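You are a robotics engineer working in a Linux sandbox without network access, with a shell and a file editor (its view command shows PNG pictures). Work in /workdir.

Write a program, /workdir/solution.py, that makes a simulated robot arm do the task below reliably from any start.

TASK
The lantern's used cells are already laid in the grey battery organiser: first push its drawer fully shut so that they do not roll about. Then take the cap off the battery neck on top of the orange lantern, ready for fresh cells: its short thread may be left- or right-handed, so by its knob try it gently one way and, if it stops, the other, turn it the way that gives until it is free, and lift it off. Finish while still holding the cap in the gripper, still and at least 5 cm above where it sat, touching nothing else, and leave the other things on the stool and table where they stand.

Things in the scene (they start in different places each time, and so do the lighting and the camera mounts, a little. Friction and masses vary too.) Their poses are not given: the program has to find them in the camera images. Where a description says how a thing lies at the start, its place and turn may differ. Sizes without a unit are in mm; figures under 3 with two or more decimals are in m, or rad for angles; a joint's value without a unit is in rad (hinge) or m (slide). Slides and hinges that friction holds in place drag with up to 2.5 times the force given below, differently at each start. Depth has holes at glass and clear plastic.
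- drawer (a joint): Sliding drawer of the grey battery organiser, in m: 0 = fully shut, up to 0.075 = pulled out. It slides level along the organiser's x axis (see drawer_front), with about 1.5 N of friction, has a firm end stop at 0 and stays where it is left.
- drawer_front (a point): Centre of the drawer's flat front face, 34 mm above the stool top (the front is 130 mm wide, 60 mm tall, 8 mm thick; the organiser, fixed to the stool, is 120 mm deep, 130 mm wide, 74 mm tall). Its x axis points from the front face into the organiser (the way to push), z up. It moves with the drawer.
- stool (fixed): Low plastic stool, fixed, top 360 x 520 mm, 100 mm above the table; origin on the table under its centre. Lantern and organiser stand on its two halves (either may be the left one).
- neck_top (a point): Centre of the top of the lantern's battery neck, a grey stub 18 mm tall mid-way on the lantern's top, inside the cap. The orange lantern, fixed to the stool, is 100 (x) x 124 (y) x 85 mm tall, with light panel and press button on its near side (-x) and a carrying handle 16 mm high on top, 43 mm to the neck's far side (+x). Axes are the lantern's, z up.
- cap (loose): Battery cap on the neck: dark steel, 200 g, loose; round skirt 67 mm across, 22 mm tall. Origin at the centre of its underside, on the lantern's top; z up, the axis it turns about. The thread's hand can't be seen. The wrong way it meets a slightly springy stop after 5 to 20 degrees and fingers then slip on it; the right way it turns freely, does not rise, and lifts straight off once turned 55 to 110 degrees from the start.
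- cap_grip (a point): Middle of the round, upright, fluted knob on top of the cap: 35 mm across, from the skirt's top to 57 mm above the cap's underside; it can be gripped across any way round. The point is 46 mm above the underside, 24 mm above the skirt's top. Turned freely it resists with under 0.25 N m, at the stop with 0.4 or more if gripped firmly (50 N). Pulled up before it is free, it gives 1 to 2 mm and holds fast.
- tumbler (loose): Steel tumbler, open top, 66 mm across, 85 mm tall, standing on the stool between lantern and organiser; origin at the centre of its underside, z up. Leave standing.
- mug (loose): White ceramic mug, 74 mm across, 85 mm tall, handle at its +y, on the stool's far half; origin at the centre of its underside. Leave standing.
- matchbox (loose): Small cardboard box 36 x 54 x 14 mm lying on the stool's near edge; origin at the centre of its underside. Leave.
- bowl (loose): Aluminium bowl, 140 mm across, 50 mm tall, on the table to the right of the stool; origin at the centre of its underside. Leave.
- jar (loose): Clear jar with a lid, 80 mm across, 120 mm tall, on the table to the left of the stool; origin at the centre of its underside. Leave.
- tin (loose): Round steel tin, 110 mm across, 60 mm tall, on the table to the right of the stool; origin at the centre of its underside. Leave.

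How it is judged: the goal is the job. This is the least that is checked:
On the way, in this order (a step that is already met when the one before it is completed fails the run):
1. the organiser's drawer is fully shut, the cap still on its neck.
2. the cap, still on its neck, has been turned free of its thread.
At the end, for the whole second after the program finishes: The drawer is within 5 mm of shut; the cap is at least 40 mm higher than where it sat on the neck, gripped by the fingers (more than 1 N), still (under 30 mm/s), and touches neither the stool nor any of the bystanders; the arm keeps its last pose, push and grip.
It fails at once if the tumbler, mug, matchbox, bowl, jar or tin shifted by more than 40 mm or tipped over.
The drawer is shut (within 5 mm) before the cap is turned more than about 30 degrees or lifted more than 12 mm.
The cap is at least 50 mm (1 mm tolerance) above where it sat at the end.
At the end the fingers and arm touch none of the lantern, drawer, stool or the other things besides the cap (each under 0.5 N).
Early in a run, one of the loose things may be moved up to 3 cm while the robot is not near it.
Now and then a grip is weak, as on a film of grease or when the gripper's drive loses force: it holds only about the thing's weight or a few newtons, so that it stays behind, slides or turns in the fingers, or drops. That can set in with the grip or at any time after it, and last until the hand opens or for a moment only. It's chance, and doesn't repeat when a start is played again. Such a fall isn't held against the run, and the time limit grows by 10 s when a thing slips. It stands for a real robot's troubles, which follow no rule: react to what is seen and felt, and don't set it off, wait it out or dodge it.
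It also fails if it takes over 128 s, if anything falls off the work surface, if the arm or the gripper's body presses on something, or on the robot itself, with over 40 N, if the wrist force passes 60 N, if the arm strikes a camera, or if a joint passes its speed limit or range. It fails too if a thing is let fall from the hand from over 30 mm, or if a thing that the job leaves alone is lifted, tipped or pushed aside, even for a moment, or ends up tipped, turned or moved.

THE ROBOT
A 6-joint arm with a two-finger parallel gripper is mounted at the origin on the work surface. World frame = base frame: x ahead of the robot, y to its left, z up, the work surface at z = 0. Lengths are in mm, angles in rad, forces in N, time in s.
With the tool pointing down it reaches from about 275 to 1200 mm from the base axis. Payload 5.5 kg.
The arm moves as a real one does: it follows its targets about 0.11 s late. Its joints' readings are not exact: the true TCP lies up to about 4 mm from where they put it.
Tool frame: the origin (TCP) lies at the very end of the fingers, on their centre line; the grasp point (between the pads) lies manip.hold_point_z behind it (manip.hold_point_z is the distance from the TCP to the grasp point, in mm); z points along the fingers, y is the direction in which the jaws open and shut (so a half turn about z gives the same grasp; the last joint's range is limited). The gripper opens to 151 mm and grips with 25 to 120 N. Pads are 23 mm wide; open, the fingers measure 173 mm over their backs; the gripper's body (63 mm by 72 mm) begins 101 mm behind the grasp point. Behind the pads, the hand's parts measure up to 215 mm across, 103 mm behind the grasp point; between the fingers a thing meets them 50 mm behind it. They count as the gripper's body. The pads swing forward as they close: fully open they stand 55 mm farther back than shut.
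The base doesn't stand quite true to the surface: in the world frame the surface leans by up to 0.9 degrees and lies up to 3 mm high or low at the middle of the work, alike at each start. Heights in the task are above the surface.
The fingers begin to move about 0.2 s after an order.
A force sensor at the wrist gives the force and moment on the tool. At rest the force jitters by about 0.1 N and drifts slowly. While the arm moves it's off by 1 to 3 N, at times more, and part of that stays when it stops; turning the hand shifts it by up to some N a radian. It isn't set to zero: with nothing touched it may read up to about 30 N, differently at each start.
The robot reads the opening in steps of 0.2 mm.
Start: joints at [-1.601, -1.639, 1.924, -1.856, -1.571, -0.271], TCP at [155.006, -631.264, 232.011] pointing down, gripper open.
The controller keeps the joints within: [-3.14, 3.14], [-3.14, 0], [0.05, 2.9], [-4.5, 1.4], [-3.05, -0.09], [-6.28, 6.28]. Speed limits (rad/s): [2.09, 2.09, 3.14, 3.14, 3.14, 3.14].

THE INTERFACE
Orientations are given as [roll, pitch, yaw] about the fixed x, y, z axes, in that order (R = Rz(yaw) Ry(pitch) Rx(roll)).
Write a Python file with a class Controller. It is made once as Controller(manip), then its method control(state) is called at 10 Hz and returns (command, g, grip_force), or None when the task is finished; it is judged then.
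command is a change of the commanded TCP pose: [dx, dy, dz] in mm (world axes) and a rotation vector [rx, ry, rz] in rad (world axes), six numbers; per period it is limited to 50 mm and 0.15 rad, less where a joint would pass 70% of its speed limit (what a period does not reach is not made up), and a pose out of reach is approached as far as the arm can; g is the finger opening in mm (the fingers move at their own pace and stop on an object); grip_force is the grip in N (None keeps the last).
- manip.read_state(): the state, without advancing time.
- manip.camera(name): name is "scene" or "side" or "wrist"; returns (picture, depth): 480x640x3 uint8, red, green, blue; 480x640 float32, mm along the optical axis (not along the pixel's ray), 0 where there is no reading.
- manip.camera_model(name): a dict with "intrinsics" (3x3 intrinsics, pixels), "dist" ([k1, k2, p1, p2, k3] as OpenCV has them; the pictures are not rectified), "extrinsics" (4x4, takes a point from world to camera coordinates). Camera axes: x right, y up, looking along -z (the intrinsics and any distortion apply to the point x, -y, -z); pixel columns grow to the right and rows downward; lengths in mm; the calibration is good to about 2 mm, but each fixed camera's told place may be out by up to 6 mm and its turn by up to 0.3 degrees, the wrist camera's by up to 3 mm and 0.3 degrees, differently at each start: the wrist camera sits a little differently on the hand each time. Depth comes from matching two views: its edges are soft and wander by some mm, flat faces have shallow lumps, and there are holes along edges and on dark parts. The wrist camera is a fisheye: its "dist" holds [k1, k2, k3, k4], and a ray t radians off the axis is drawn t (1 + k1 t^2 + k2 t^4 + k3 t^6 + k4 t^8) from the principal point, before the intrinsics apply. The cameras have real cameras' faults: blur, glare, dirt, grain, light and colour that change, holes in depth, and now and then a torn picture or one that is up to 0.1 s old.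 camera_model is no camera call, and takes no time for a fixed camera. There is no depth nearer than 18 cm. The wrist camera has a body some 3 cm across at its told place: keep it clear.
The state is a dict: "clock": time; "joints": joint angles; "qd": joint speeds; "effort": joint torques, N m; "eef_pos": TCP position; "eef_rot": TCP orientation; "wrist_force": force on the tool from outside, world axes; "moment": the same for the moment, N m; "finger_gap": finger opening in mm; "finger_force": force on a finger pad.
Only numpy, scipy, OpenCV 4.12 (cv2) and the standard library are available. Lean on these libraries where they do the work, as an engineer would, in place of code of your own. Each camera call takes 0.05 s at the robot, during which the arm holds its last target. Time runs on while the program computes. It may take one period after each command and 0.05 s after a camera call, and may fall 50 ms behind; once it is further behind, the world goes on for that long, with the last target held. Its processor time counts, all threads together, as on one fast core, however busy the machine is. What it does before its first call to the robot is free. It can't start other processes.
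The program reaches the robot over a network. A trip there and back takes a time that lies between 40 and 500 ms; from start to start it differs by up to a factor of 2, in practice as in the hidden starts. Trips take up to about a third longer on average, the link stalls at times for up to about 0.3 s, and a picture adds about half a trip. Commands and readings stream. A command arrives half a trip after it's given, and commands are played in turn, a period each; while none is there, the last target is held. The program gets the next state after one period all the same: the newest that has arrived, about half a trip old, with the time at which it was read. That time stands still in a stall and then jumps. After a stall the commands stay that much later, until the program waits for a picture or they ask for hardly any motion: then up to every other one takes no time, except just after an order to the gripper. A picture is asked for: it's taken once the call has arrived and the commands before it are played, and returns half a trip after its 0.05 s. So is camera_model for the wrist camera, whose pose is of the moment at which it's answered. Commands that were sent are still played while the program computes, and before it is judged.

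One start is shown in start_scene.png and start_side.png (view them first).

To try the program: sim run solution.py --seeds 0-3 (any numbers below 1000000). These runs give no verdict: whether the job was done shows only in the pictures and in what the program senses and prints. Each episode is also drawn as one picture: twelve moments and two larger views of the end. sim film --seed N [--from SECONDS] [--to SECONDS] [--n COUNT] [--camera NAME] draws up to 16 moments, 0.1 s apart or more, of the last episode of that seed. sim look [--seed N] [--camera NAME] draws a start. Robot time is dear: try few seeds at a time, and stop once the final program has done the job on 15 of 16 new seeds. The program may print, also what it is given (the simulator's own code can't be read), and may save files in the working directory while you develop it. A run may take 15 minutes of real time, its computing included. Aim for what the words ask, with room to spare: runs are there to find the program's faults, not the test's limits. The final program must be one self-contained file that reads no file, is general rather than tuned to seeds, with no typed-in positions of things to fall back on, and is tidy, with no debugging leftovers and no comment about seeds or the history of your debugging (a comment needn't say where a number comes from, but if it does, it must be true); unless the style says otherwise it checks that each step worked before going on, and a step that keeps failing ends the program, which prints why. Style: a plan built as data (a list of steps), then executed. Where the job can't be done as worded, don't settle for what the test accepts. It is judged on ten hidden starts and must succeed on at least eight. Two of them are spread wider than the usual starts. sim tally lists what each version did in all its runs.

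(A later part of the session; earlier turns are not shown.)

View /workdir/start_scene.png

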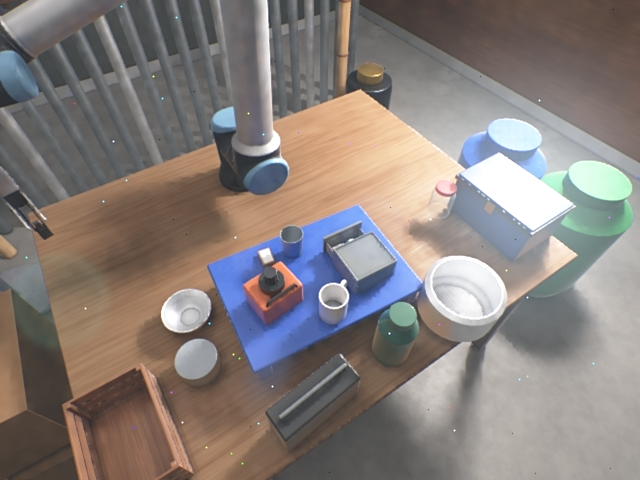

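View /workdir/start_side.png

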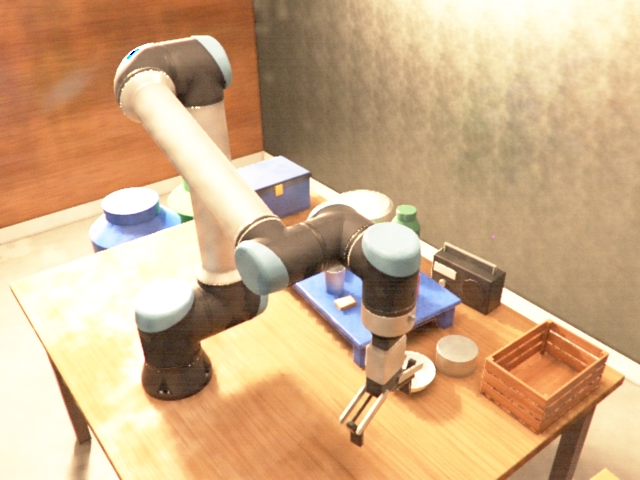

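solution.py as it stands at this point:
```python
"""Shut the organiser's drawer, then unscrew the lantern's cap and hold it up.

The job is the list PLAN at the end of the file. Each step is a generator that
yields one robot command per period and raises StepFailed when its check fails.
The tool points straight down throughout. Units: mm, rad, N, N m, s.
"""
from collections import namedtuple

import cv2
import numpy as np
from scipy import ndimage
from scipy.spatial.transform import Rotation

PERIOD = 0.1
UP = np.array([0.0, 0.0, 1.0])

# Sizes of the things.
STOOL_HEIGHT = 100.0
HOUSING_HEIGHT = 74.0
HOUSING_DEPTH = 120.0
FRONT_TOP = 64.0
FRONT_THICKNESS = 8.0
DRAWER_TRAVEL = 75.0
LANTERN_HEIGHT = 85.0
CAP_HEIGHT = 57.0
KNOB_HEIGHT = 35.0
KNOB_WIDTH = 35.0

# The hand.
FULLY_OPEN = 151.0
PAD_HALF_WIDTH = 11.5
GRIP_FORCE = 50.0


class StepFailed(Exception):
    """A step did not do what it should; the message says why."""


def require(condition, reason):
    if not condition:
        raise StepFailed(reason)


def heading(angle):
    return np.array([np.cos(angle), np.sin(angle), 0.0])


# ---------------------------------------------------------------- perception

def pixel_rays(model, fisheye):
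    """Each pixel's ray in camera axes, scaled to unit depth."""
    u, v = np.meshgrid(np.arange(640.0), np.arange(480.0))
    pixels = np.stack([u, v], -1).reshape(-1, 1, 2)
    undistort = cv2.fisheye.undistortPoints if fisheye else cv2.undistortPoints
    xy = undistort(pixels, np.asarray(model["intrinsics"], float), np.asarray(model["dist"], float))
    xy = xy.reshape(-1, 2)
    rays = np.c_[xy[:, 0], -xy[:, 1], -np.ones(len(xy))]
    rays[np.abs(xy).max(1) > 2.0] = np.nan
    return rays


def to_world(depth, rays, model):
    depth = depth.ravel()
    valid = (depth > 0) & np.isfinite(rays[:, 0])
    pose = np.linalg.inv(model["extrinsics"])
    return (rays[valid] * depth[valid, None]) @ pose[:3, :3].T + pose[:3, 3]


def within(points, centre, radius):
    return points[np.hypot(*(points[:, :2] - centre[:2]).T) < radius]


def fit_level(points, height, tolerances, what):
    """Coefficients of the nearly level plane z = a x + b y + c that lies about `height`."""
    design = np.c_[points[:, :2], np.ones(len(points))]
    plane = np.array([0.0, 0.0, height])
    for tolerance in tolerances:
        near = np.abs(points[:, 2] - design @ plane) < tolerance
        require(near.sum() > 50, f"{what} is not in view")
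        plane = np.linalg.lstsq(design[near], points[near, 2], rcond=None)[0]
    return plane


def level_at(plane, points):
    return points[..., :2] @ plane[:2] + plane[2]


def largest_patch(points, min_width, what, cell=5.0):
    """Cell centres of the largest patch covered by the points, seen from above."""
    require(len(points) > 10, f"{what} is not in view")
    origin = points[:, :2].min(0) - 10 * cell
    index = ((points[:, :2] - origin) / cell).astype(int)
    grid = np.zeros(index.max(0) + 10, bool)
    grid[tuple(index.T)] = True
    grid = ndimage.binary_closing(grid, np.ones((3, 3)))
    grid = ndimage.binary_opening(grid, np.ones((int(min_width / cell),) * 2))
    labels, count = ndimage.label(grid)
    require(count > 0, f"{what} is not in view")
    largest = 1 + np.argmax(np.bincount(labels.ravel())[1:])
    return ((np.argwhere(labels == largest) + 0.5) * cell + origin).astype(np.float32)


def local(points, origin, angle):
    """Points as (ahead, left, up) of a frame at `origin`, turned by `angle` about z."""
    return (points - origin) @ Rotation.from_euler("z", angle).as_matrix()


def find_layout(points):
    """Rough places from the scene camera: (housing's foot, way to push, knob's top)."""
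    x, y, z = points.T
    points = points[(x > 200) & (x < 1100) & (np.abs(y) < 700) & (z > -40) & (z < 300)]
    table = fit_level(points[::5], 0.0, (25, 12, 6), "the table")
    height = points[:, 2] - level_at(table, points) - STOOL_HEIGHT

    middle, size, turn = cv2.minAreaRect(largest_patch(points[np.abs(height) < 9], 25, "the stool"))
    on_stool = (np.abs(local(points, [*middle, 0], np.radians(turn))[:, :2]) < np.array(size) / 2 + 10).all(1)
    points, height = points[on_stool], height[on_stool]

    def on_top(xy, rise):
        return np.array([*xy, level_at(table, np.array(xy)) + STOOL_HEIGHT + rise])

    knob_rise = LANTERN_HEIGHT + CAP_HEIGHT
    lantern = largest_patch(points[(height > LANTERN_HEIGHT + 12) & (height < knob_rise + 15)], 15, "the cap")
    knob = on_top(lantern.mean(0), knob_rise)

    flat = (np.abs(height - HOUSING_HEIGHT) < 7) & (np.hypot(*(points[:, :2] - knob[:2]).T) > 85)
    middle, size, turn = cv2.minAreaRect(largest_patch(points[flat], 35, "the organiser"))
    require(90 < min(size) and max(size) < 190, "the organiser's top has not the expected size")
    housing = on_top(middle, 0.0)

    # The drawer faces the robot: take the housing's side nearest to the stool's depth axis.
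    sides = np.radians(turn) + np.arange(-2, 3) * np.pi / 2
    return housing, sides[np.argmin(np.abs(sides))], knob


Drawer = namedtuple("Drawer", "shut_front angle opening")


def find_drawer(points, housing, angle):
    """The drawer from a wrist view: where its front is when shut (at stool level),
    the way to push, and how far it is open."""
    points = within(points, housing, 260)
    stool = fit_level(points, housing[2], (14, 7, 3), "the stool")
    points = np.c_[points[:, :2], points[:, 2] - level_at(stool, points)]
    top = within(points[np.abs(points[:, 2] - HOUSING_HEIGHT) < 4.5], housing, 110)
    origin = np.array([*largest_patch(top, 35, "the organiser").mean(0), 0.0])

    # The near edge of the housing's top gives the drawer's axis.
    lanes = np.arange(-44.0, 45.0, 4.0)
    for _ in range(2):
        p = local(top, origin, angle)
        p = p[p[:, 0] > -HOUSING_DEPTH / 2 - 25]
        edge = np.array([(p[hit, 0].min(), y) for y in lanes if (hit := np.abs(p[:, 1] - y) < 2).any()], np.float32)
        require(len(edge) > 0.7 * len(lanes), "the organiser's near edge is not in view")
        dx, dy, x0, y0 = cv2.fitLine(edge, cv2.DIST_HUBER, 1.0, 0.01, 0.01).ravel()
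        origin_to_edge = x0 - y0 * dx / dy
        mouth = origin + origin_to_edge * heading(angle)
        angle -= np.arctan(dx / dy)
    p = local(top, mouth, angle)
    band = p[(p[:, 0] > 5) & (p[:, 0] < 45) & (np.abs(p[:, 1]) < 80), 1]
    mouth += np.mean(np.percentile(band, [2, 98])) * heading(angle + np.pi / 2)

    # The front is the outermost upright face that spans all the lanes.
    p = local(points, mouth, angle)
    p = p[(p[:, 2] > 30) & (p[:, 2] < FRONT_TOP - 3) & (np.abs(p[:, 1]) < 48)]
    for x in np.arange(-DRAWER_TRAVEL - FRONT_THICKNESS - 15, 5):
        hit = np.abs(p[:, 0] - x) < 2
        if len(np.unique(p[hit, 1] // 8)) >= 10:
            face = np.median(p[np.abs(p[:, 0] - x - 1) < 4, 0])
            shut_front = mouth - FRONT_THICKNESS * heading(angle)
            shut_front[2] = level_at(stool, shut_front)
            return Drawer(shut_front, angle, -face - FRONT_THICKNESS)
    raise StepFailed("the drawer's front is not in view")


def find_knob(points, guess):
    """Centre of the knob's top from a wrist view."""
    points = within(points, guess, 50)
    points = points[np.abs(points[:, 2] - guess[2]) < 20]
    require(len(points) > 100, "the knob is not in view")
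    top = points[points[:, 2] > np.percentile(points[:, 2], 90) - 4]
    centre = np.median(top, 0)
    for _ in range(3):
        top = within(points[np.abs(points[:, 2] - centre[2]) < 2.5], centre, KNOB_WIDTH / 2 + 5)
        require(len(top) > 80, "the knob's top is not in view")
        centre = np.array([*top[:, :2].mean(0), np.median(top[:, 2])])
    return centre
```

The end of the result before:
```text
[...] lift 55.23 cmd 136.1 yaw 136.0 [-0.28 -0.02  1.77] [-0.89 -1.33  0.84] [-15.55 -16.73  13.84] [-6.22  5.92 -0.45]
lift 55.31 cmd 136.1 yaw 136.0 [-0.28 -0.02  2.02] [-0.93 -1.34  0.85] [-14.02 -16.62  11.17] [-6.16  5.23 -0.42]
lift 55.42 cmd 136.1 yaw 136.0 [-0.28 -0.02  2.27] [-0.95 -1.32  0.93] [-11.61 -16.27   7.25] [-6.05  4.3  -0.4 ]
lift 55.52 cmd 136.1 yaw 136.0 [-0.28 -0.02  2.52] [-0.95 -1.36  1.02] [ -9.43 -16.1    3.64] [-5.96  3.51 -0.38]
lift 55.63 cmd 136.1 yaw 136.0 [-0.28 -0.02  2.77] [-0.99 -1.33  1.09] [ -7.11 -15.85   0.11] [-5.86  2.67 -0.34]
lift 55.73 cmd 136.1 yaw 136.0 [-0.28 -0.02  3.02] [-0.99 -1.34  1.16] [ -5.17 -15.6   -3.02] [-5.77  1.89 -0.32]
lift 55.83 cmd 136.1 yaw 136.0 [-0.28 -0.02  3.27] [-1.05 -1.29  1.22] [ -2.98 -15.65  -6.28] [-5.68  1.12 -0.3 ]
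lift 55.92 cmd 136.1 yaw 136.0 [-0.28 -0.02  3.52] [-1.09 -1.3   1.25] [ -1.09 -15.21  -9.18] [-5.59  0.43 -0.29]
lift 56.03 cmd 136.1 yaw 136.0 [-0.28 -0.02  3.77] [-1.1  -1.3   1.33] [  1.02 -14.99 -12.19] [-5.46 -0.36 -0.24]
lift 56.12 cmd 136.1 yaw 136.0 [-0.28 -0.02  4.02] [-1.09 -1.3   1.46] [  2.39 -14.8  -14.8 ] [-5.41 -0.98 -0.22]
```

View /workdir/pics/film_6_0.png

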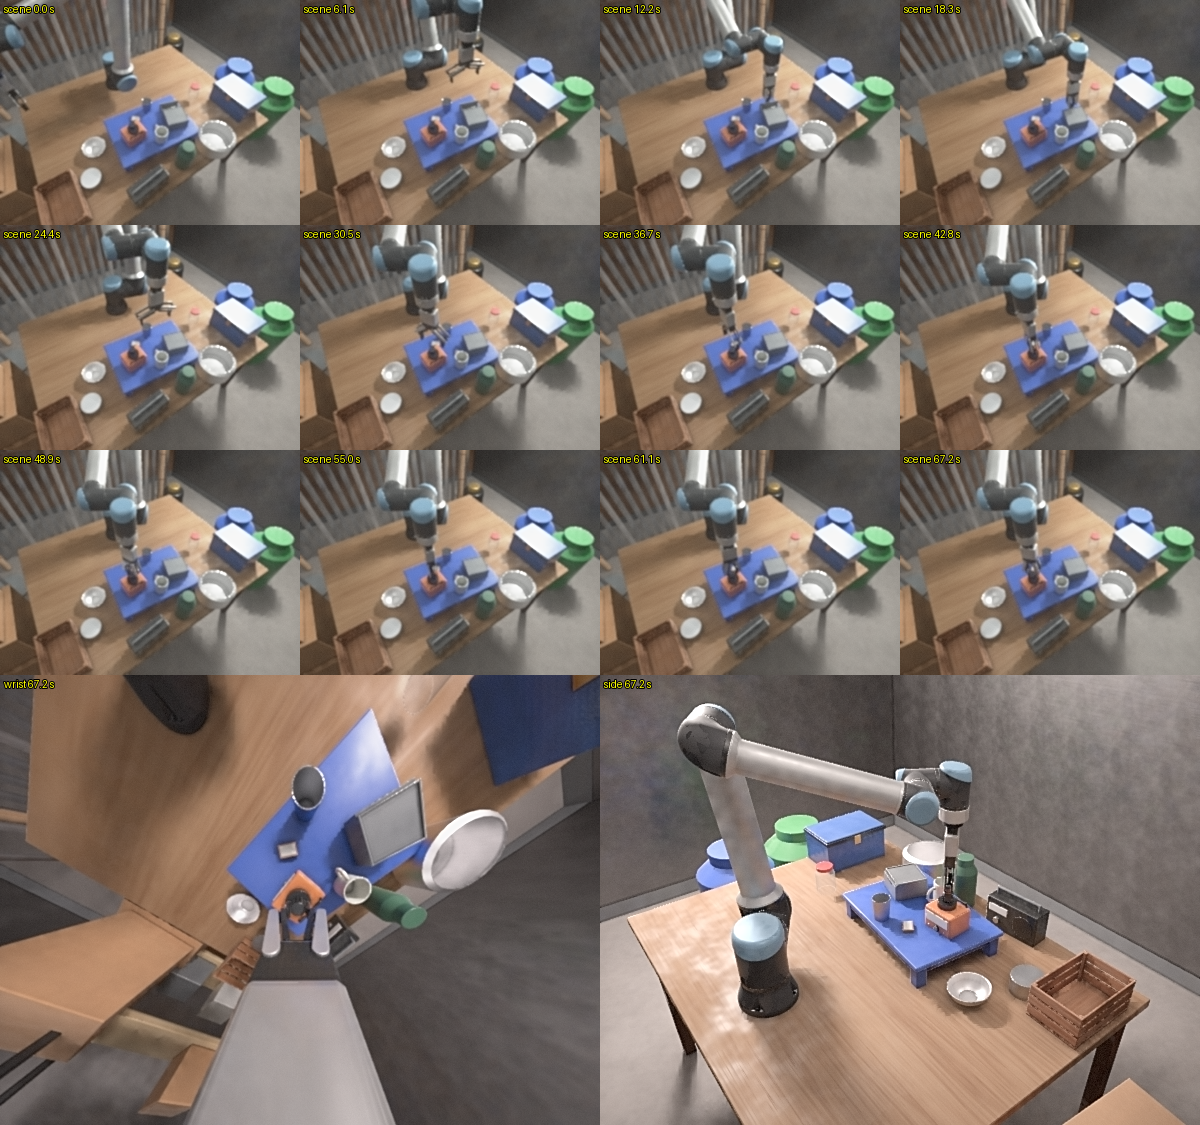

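```bash
cd /workdir; python3 - <<'E'
s=open('perc.py').read()
s=s.replace('''GRIP_FORCE = 50.0
''','''SHUT_HAND_HALF_SIZE = np.array([18.0, 38.0])    # along tool x and y, up to the tumbler's rim
GRIP_FORCE = 50.0

# Pushing the drawer.
TRAVEL_HEIGHT = 200.0           # of the TCP above the stool; clears everything on it
PUSH_HEIGHT = 33.0
PUSH_STANDOFF = 12.0
CREEP_ZONE = 7.0                # the last stretch before the end stop is felt for slowly
END_STOP_FORCE = 9.0
SHUT_TOLERANCE = 3.5

# Turning and lifting the cap.
GRIP_DEPTH = 26.0               # of the fingertips below the knob's top
WRONG_WAY_PLAY = np.radians(20)
FREE_TURN = np.radians(116)
TRIAL_TURN = np.radians(30)     # turned slowly: the wrong way's stop shows within it
STOP_TORQUE = 0.3
STOP_WINDOW = np.radians(20)    # the torque's rise is taken over this, as the sensor's zero turns with the hand
STOP_BACK_OFF = np.radians(8)
HOLDS_FAST_FORCE = 12.0
TEST_PULL = 8.0
LIFT = 66.0
MAX_SLIP = 8.0
''')
s=s.replace('''Drawer = namedtuple("Drawer", "shut_front angle opening")''','''Drawer = namedtuple("Drawer", "shut_front angle opening")''')
s+='''

def skirt_height(points, tcp, yaw):
    """Height of what lies under the camera's side of the hand, where the skirt's top should be."""
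    p = local(points, tcp, yaw)
    radius = np.hypot(p[:, 0], p[:, 1])
    p = p[(p[:, 0] > 18) & (radius > 22) & (radius < 30) & (p[:, 2] < 20)]
    require(len(p) > 15, "the cap's skirt is not in view")
    return tcp[2] + np.median(p[:, 2])


def push_lane(points, drawer):
    """Sideways offset from the front's middle at which the shut hand has room to come down."""
    p = local(points, drawer.shut_front, drawer.angle)
    p = p[(p[:, 2] > PUSH_HEIGHT - 10) & (p[:, 2] < 110) & (p[:, 0] < -drawer.opening - 10), :2]
    start = -drawer.opening - PUSH_STANDOFF - PAD_HALF_WIDTH

    def room(offset):
        outside = np.maximum(np.abs(p - [start, offset]) - SHUT_HAND_HALF_SIZE, 0)
        distances = np.sort(np.hypot(*outside.T))
        return min(distances[15], 25.0) if len(distances) > 15 else 25.0    # stray points don't count

    best = max((0, 15, -15, 30, -30, 45, -45), key=room)
    require(room(best) > 4, "there is no room for the hand in front of the drawer")
    return best


# -------------------------------------------------------------------- motion

class Arm:
    """Keeps the commanded pose and hand order; its generators yield one command per period."""

    def __init__(self, manip, state):
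        self.manip = manip
        self.state = state
        self.fresh = True
        self.position = np.array(state["eef_pos"], float)
        self.yaw = float(state["eef_rot"][2])
        self.gap = FULLY_OPEN
        self.rays = {}

    def update(self, state):
        self.fresh = state["clock"] > self.state["clock"]
        self.state = state

    @property
    def force(self):
        return np.array(self.state["wrist_force"], float)

    @property
    def measured_yaw(self):
        return self.yaw + (self.state["eef_rot"][2] - self.yaw + np.pi) % (2 * np.pi) - np.pi

    def step(self, shift=(0.0, 0.0, 0.0), turn=0.0):
        self.position = self.position + shift
        self.yaw += turn
        yield np.array([*shift, 0.0, 0.0, turn]), self.gap, GRIP_FORCE

    def move(self, position=None, yaw=None, speed=300.0, turn_speed=1.4, until=None):
        """A smooth straight move at up to the given speeds; cut short once until() holds."""
        shift = np.zeros(3) if position is None else position - self.position
        turn = 0.0 if yaw is None else yaw - self.yaw
        duration = 1.5 * max(np.linalg.norm(shift) / speed, abs(turn) / turn_speed, 0.3)
        t = np.linspace(0, 1, int(np.ceil(duration / PERIOD)) + 1)
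        for share in np.diff(t * t * (3 - 2 * t)):
            if until and until():
                return
            yield from self.step(shift * share, turn * share)

    def move_to_height(self, z, **options):
        yield from self.move(np.array([*self.position[:2], z]), **options)

    def settle(self):
        """Wait until the readings show that the arm has played its commands and stands."""
        for period in range(20):
            yield from self.step()
            arrived = (np.linalg.norm(self.state["eef_pos"] - self.position) < 3.0
                       and abs(self.measured_yaw - self.yaw) < 0.01)
            if period >= 2 and arrived and self.fresh and np.abs(self.state["qd"]).max() < 0.01:
                return
        require(np.linalg.norm(self.state["eef_pos"] - self.position) < 6.0, "the arm did not reach its target")

    def creep(self, direction, distance, speed, until):
        """Advance slowly, pausing while no new readings come; True if until() stopped it."""
        remaining = distance
        while remaining > 1e-6 and not until():
            advance = min(speed * PERIOD, remaining) if self.fresh else 0.0
            remaining -= advance
            yield from self.step(direction * advance)
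        if not until():
            yield from self.settle()
        return until()

    def turn(self, target, slow_until):
        """Turn about the tool's axis towards the yaw `target`, slowly up to the yaw `slow_until`.
        At a stop, back off and return the yaw at which it was felt; otherwise return None."""
        way = np.sign(target - self.yaw)
        history = []
        for _ in range(600):
            angle, resistance = way * self.measured_yaw, -way * self.state["moment"][2]
            history.append((angle, resistance))
            if resistance - min(r for a, r in history if a > angle - STOP_WINDOW) > STOP_TORQUE:
                stop = self.measured_yaw
                yield from self.move(yaw=stop - way * STOP_BACK_OFF, turn_speed=0.6)
                yield from self.settle()
                return stop
            if way * target - angle < 0.01:
                return None
            require(self.grips_knob(), "the grip gave way while turning")
            speed = 0.12 if angle < way * slow_until else 0.22
            yield from self.step(turn=way * min(speed * PERIOD, way * (target - self.yaw)) * self.fresh)
        raise StepFailed("the hand did not turn")

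    def set_gap(self, gap):
        """Order the fingers and wait until they arrive or press on something."""
        closing = gap < self.state["finger_gap"]
        self.gap = gap
        for _ in range(40):
            if abs(self.state["finger_gap"] - gap) < 3 or (closing and self.state["finger_force"] > 0.8 * GRIP_FORCE):
                return
            yield from self.step()

    def has_knob_between_fingers(self):
        return self.gap == 0 and abs(self.state["finger_gap"] - KNOB_WIDTH) < 7

    def grips_knob(self):
        return self.has_knob_between_fingers() and self.state["finger_force"] > 0.5 * GRIP_FORCE

    def look(self, camera="wrist"):
        """World points seen by a camera once the arm stands still."""
        yield from self.settle()
        _, depth = self.manip.camera(camera)
        model = self.manip.camera_model(camera)
        if camera not in self.rays:
            self.rays[camera] = pixel_rays(model, fisheye=camera == "wrist")
        return to_world(depth, self.rays[camera], model)


# --------------------------------------------------------------------- steps

class Job:
    """The steps of the plan, and what they have found out so far."""

    def __init__(self, arm):
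        self.arm = arm
        self.housing = None         # rough foot of the organiser
        self.push_angle = None      # rough way to push
        self.drawer = None
        self.lane = None
        self.knob = None            # centre of the knob's top, as last seen
        self.seat_height = None     # of the skirt's top, where the cap first sat
        self.camera_error = None    # of the wrist camera, in the hand's axes
        self.way = 1                # the way to try turning the cap next
        self.cap_untouched = True

    def survey(self):
        self.housing, self.push_angle, self.knob = find_layout((yield from self.arm.look("scene")))

    def travel(self, target, yaw):
        """Go up, across and down to `target`."""
        height = self.housing[2] + TRAVEL_HEIGHT
        if self.arm.position[2] < height - 1:
            yield from self.arm.move_to_height(height)
        yield from self.arm.move(np.array([*target[:2], max(height, target[2])]), yaw, speed=400.0)
        if target[2] < height:
            yield from self.arm.move(target)

    def view_drawer(self):
        """Look from above the drawer's front, with the camera on the robot's side of the hand."""
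        spot = self.housing - 110 * heading(self.push_angle) + (TRAVEL_HEIGHT - 20) * UP
        yield from self.travel(spot, self.push_angle - np.pi)
        yield from self.arm.set_gap(FULLY_OPEN)
        points = yield from self.arm.look()
        self.drawer = find_drawer(points, self.housing, self.push_angle)
        return points

    def measure_drawer(self):
        points = yield from self.view_drawer()
        self.lane = push_lane(points, self.drawer)

    def push_drawer(self):
        arm, drawer = self.arm, self.drawer
        ahead = heading(drawer.angle)
        shut = (drawer.shut_front - PAD_HALF_WIDTH * ahead + PUSH_HEIGHT * UP
                + self.lane * heading(drawer.angle + np.pi / 2))
        start = shut - (max(drawer.opening, 0) + PUSH_STANDOFF) * ahead
        arm.gap = 0.0
        yield from arm.move(np.array([*start[:2], arm.position[2]]), drawer.angle - np.pi)
        yield from arm.set_gap(0.0)
        require(arm.state["finger_gap"] < 5, "the fingers did not shut")
        yield from arm.move(start, speed=150.0)
        yield from arm.settle()
        free = arm.force

        def resisted():
            return (free - arm.force) @ ahead > END_STOP_FORCE

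        yield from arm.move(shut - CREEP_ZONE * ahead, speed=40.0, until=resisted)
        stopped = yield from arm.creep(ahead, 2.5 * CREEP_ZONE, 1.5, resisted)
        short = (shut - arm.state["eef_pos"]) @ ahead
        yield from arm.move(arm.position - 15 * ahead, speed=60.0)
        require(stopped, "the drawer's end stop was not felt")
        require(short < CREEP_ZONE + 1, f"the drawer resisted {short:.0f} mm short of shut")

    def check_drawer(self):
        yield from self.view_drawer()
        require(self.drawer.opening < SHUT_TOLERANCE, f"the drawer is still {self.drawer.opening:.0f} mm open")

    def release_cap(self):
        """Let go of the knob, setting the cap back on its neck first if it is still in the hand."""
        arm = self.arm
        above_seat = arm.position[2] - (self.knob[2] - GRIP_DEPTH)
        if arm.has_knob_between_fingers() and above_seat > 2 * TEST_PULL:
            rise = min((yield from self.cap_rise()), above_seat)
            if rise > 25:
                yield from arm.move(arm.position - (rise - 25) * UP, speed=60.0)
                yield from arm.settle()
            free = arm.force
            yield from arm.creep(-UP, min(rise, 25), 4.0, lambda: (arm.force - free)[2] > 5)
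        yield from arm.set_gap(KNOB_WIDTH + 35)

    def view_knob(self, yaw):
        arm = self.arm
        if arm.position[2] < self.knob[2] + 30:
            yield from arm.move_to_height(self.knob[2] + 45, speed=150.0)
        arm.gap = FULLY_OPEN
        yield from arm.move(self.knob + 45 * UP, yaw)
        yield from arm.set_gap(FULLY_OPEN)
        return find_knob((yield from arm.look()), self.knob)

    def locate_knob(self):
        """Views half a turn apart have opposite camera errors, so their mean is on the hand's axis."""
        if self.arm.gap == 0:
            yield from self.release_cap()
        yaw = np.copysign(np.pi / 2, self.arm.yaw)
        seen = yield from self.view_knob(yaw)
        if self.camera_error is None:
            opposite = yield from self.view_knob(-yaw)
            require(np.linalg.norm(seen - opposite) < 16, "two views of the knob disagree")
            self.knob = (seen + opposite) / 2
            self.camera_error = local(seen, self.knob, yaw)
            self.seat_height = self.knob[2] - KNOB_HEIGHT
        else:
            self.knob = seen - Rotation.from_euler("z", yaw).apply(self.camera_error)

    def grip_knob(self):
        arm = self.arm
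        arm.gap = KNOB_WIDTH + 35
        yield from arm.move(self.knob + 12 * UP, speed=150.0)
        yield from arm.set_gap(arm.gap)
        yield from arm.move(self.knob - GRIP_DEPTH * UP, speed=80.0)
        yield from arm.settle()
        yield from arm.set_gap(0.0)
        yield from arm.settle()
        require(arm.grips_knob(), "the fingers did not close firmly on the knob")

    def cap_rise(self):
        """How far the cap is seen to be above where it first sat."""
        points = yield from self.arm.look()
        return skirt_height(points, self.arm.position, self.arm.yaw) - self.seat_height

    def test_pull(self):
        """Pull gently: True if the cap comes along, False if it holds fast."""
        arm = self.arm
        start, before = arm.position, arm.force
        if (yield from arm.creep(UP, TEST_PULL, 2.5, lambda: (before - arm.force)[2] > HOLDS_FAST_FORCE + 8)):
            yield from arm.move(start)
            yield from arm.settle()
            return False
        lifted = (yield from self.cap_rise()) + self.seat_height + KNOB_HEIGHT - self.knob[2]
        require(lifted > TEST_PULL / 2, "the fingers slid up the knob")
        return True

    def free_cap(self):
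        """Turn the cap the way that gives until a gentle pull starts it off the neck."""
        arm = self.arm
        untouched, self.cap_untouched = self.cap_untouched, False
        if not untouched and (yield from self.test_pull()):
            return
        # After a slip the cap may stand anywhere on its thread, even at the wrong way's stop.
        needed = FREE_TURN if untouched else FREE_TURN + WRONG_WAY_PLAY
        start = arm.yaw
        stop = yield from arm.turn(start + self.way * needed, start + self.way * TRIAL_TURN)
        wrong_way = untouched and stop is not None and abs(stop - start) < TRIAL_TURN + STOP_BACK_OFF
        if not wrong_way and (yield from self.test_pull()):
            return
        require(stop is not None, "the cap holds fast after a full turn")
        self.way = -self.way
        yield from arm.turn((start if wrong_way else stop) + self.way * needed, stop)
        require((yield from self.test_pull()), "the cap holds fast after turning both ways")

    def lift_cap(self):
        arm = self.arm
        before = arm.force

        def in_trouble():
            return (before - arm.force)[2] > HOLDS_FAST_FORCE or not arm.grips_knob()

        yield from arm.move(arm.position + 14 * UP, speed=12.0, until=in_trouble)
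        yield from arm.move_to_height(self.seat_height + KNOB_HEIGHT - GRIP_DEPTH + LIFT, speed=50.0, until=in_trouble)
        require(not in_trouble(), "the cap caught or the grip gave way while lifting")

    def check_hold(self):
        rise = yield from self.cap_rise()
        require(self.arm.grips_knob(), "the cap is no longer gripped firmly")
        require(rise > LIFT - MAX_SLIP, f"the cap slid in the fingers and is only {rise:.0f} mm up")
        print(f"Done: the drawer is shut and the cap is held {rise:.0f} mm above its seat.")


# ---------------------------------------------------------------------- plan

Step = namedtuple("Step", "name action on_failure")
MAX_FAILURES = 4        # of any one step

PLAN = [
    Step("survey", Job.survey, on_failure="survey"),
    Step("measure drawer", Job.measure_drawer, on_failure="measure drawer"),
    Step("push drawer", Job.push_drawer, on_failure="measure drawer"),
    Step("check drawer", Job.check_drawer, on_failure="measure drawer"),
    Step("locate knob", Job.locate_knob, on_failure="locate knob"),
    Step("grip knob", Job.grip_knob, on_failure="locate knob"),
    Step("free cap", Job.free_cap, on_failure="locate knob"),
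    Step("lift cap", Job.lift_cap, on_failure="locate knob"),
    Step("check hold", Job.check_hold, on_failure="locate knob"),
]


def execute(plan, job):
    """Run the steps in order; after a failed one go back to the step that it names."""
    names = [step.name for step in plan]
    failures = dict.fromkeys(names, 0)
    index = 0
    while index < len(plan):
        step = plan[index]
        try:
            yield from step.action(job)
            index += 1
        except StepFailed as reason:
            failures[step.name] += 1
            print(f"{job.arm.state['clock']:.1f} s: '{step.name}' failed: {reason}.")
            if failures[step.name] >= MAX_FAILURES:
                print(f"Giving up: '{step.name}' failed {MAX_FAILURES} times.")
                return
            index = names.index(step.on_failure)


class Controller:
    def __init__(self, manip):
        self.arm = Arm(manip, manip.read_state())
        self.commands = execute(PLAN, Job(self.arm))

    def control(self, state):
        self.arm.update(state)
        return next(self.commands, None)
'''
open('solution.py','w').write(s)
E
cat > dev_tail.py <<'E'

import pickle
np.set_printoptions(precision=1,suppress=True)
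TAG=['']; SH=[]
def _wrap(st):
    def act(job):
        TAG[0]=st.name; t=job.arm.state['clock']
        yield from st.action(job)
        x={'survey':lambda:(job.housing,np.degrees(job.push_angle).round(),job.knob),'measure drawer':lambda:(round(job.drawer.opening,1),np.degrees(job.drawer.angle).round(),job.lane),'check drawer':lambda:round(job.drawer.opening,1),'locate knob':lambda:(job.knob,job.camera_error),'grip knob':lambda:(job.arm.state['finger_gap'])}.get(st.name)
        if x: print('%s %.1f'%(st.name,job.arm.state['clock']),*([x()] if not isinstance(x(),tuple) else x()))
    return st._replace(action=act)
PLAN=[_wrap(s) for s in PLAN]
_turn=Arm.turn
def turn(s,t,u):
    y=s.yaw;r=yield from _turn(s,t,u);print('turn %.0f'%np.degrees(t-y),'stop',None if r is None else np.degrees(r-y).round(),s.state['clock']);return r
Arm.turn=turn
_cr=Job.cap_rise
def cr(s):
    r=yield from _cr(s);print('rise %.1f hand %.1f'%(r,s.arm.position[2]-s.seat_height-KNOB_HEIGHT+GRIP_DEPTH));return r
Job.cap_rise=cr
_tw=to_world
def to_world(d,r,m): SH.append((TAG[0],d,m)); return _tw(d,r,m)
_C=Controller
class Controller(_C):
    log=[]
    def control(s,st):
        r=_C.control(s,st); s.log.append((TAG[0],st,s.arm.position.copy(),s.arm.yaw))
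        if r is None:
            n='/workdir/d/r_%d.pkl'%(abs(s.log[0][1]['wrist_force'][0])*1000);print(n);pickle.dump((s.log,SH),open(n,'wb'))
        return r
E
cat > t2.py <<'E'
from solution import *;import pickle,glob
for f in glob.glob('d/e_*'):
    L,S=pickle.load(open(f,'rb'))
    for n,((p,d),m,st) in S.items():
        if n.startswith('close'): print(skirt_height(to_world(d,pixel_rays(m,True),m),st['eef_pos'],st['eef_rot'][2])-st['eef_pos'][2])
for f in sorted(glob.glob('d/q_*')):
    o=pickle.load(open(f,'rb'));cl=lambda e,f:to_world(e[0][1],pixel_rays(e[1],f),e[1])
    h,a,k=find_layout(cl(o['scene'],False));P=cl(o['org'],True);print(push_lane(P,find_drawer(P,h,a)))
E
python3 t2.py; cat solution.py dev_tail.py > dev.py; sim run dev.py --seeds 0,1,5
```

```text
-8.911669761352755
-9.04766235206813
0
0
0
seed 0: ran (58.18 s, 0.16 s of it while the program computed)
  peaks (forces smoothed over 0.04 s; joint_speed as a share of its limit): {'wrist_N': 21.18, 'joint_speed': 0.58}
  printed:
    survey 0.1 [640.  110.1 101.7] -14.0 [ 609.4 -161.9  245.7]
    measure drawer 5.7 55.5 -18.0 0
    check drawer 20.0 0.6
    locate knob 28.7 [ 601.6 -166.7  243.9] [-0.4  0.5 -0.1]
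    grip knob 33.2 32.265
    turn 116 stop 15.0 37.125
    turn -123 stop None 47.4167
    rise 7.0 hand 8.0
    rise 63.6 hand 66.0
    Done: the drawer is shut and the cap is held 64 mm above its seat.
    /workdir/d/r_2321.pkl
seed 1: ran (64.56 s, 0.14 s of it while the program computed)
  peaks (forces smoothed over 0.04 s; joint_speed as a share of its limit): {'wrist_N': 22.93, 'joint_speed': 0.58}
  printed:
    survey 0.1 [571.  243.5  86.9] 4.0 [612.9 -39.  231.7]
    measure drawer 5.9 55.4 7.0 0
    check drawer 21.0 0.3
    locate knob 29.3 [604.9 -44.5 244.1] [ 1.   3.1 -0.1]
    34.0 s: 'grip knob' failed: the fingers did not close firmly on the knob.
    locate knob 37.2 [604.8 -44.2 244.3] [ 1.   3.1 -0.1]
    grip knob 41.8 32.265
    turn 116 stop None 53.75
    rise 7.1 hand 8.2
    rise 64.0 hand 66.0
    Done: the drawer is shut and the cap is held 64 mm above its seat.
    /workdir/d/r_606.pkl
seed 5: ran (55.7 s, 0.16 s of it while the program computed)
  peaks (forces smoothed over 0.04 s; joint_speed as a share of its limit): {'wrist_N': 24.06, 'joint_speed': 0.59}
  printed:
    survey 0.1 [600.8 -90.6 107.5] -4.0 [613.6 172.1 246.2]
    measure drawer 4.8 58.8 -10.0 0
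    check drawer 21.1 1.3
    locate knob 29.0 [609.7 179.  237.9] [ 3.3  0.1 -0. ]
    grip knob 33.2 32.504
    turn 116 stop None 45.1667
    rise 7.1 hand 8.0
    rise 64.2 hand 66.0
    Done: the drawer is shut and the cap is held 64 mm above its seat.
    /workdir/d/r_933.pkl
seed 0 drawn, picture: /workdir/pics/film_9_0.png
seed 1 drawn, picture: /workdir/pics/film_9_1.png
seed 5 drawn, picture: /workdir/pics/film_9_5.png
3 run
```

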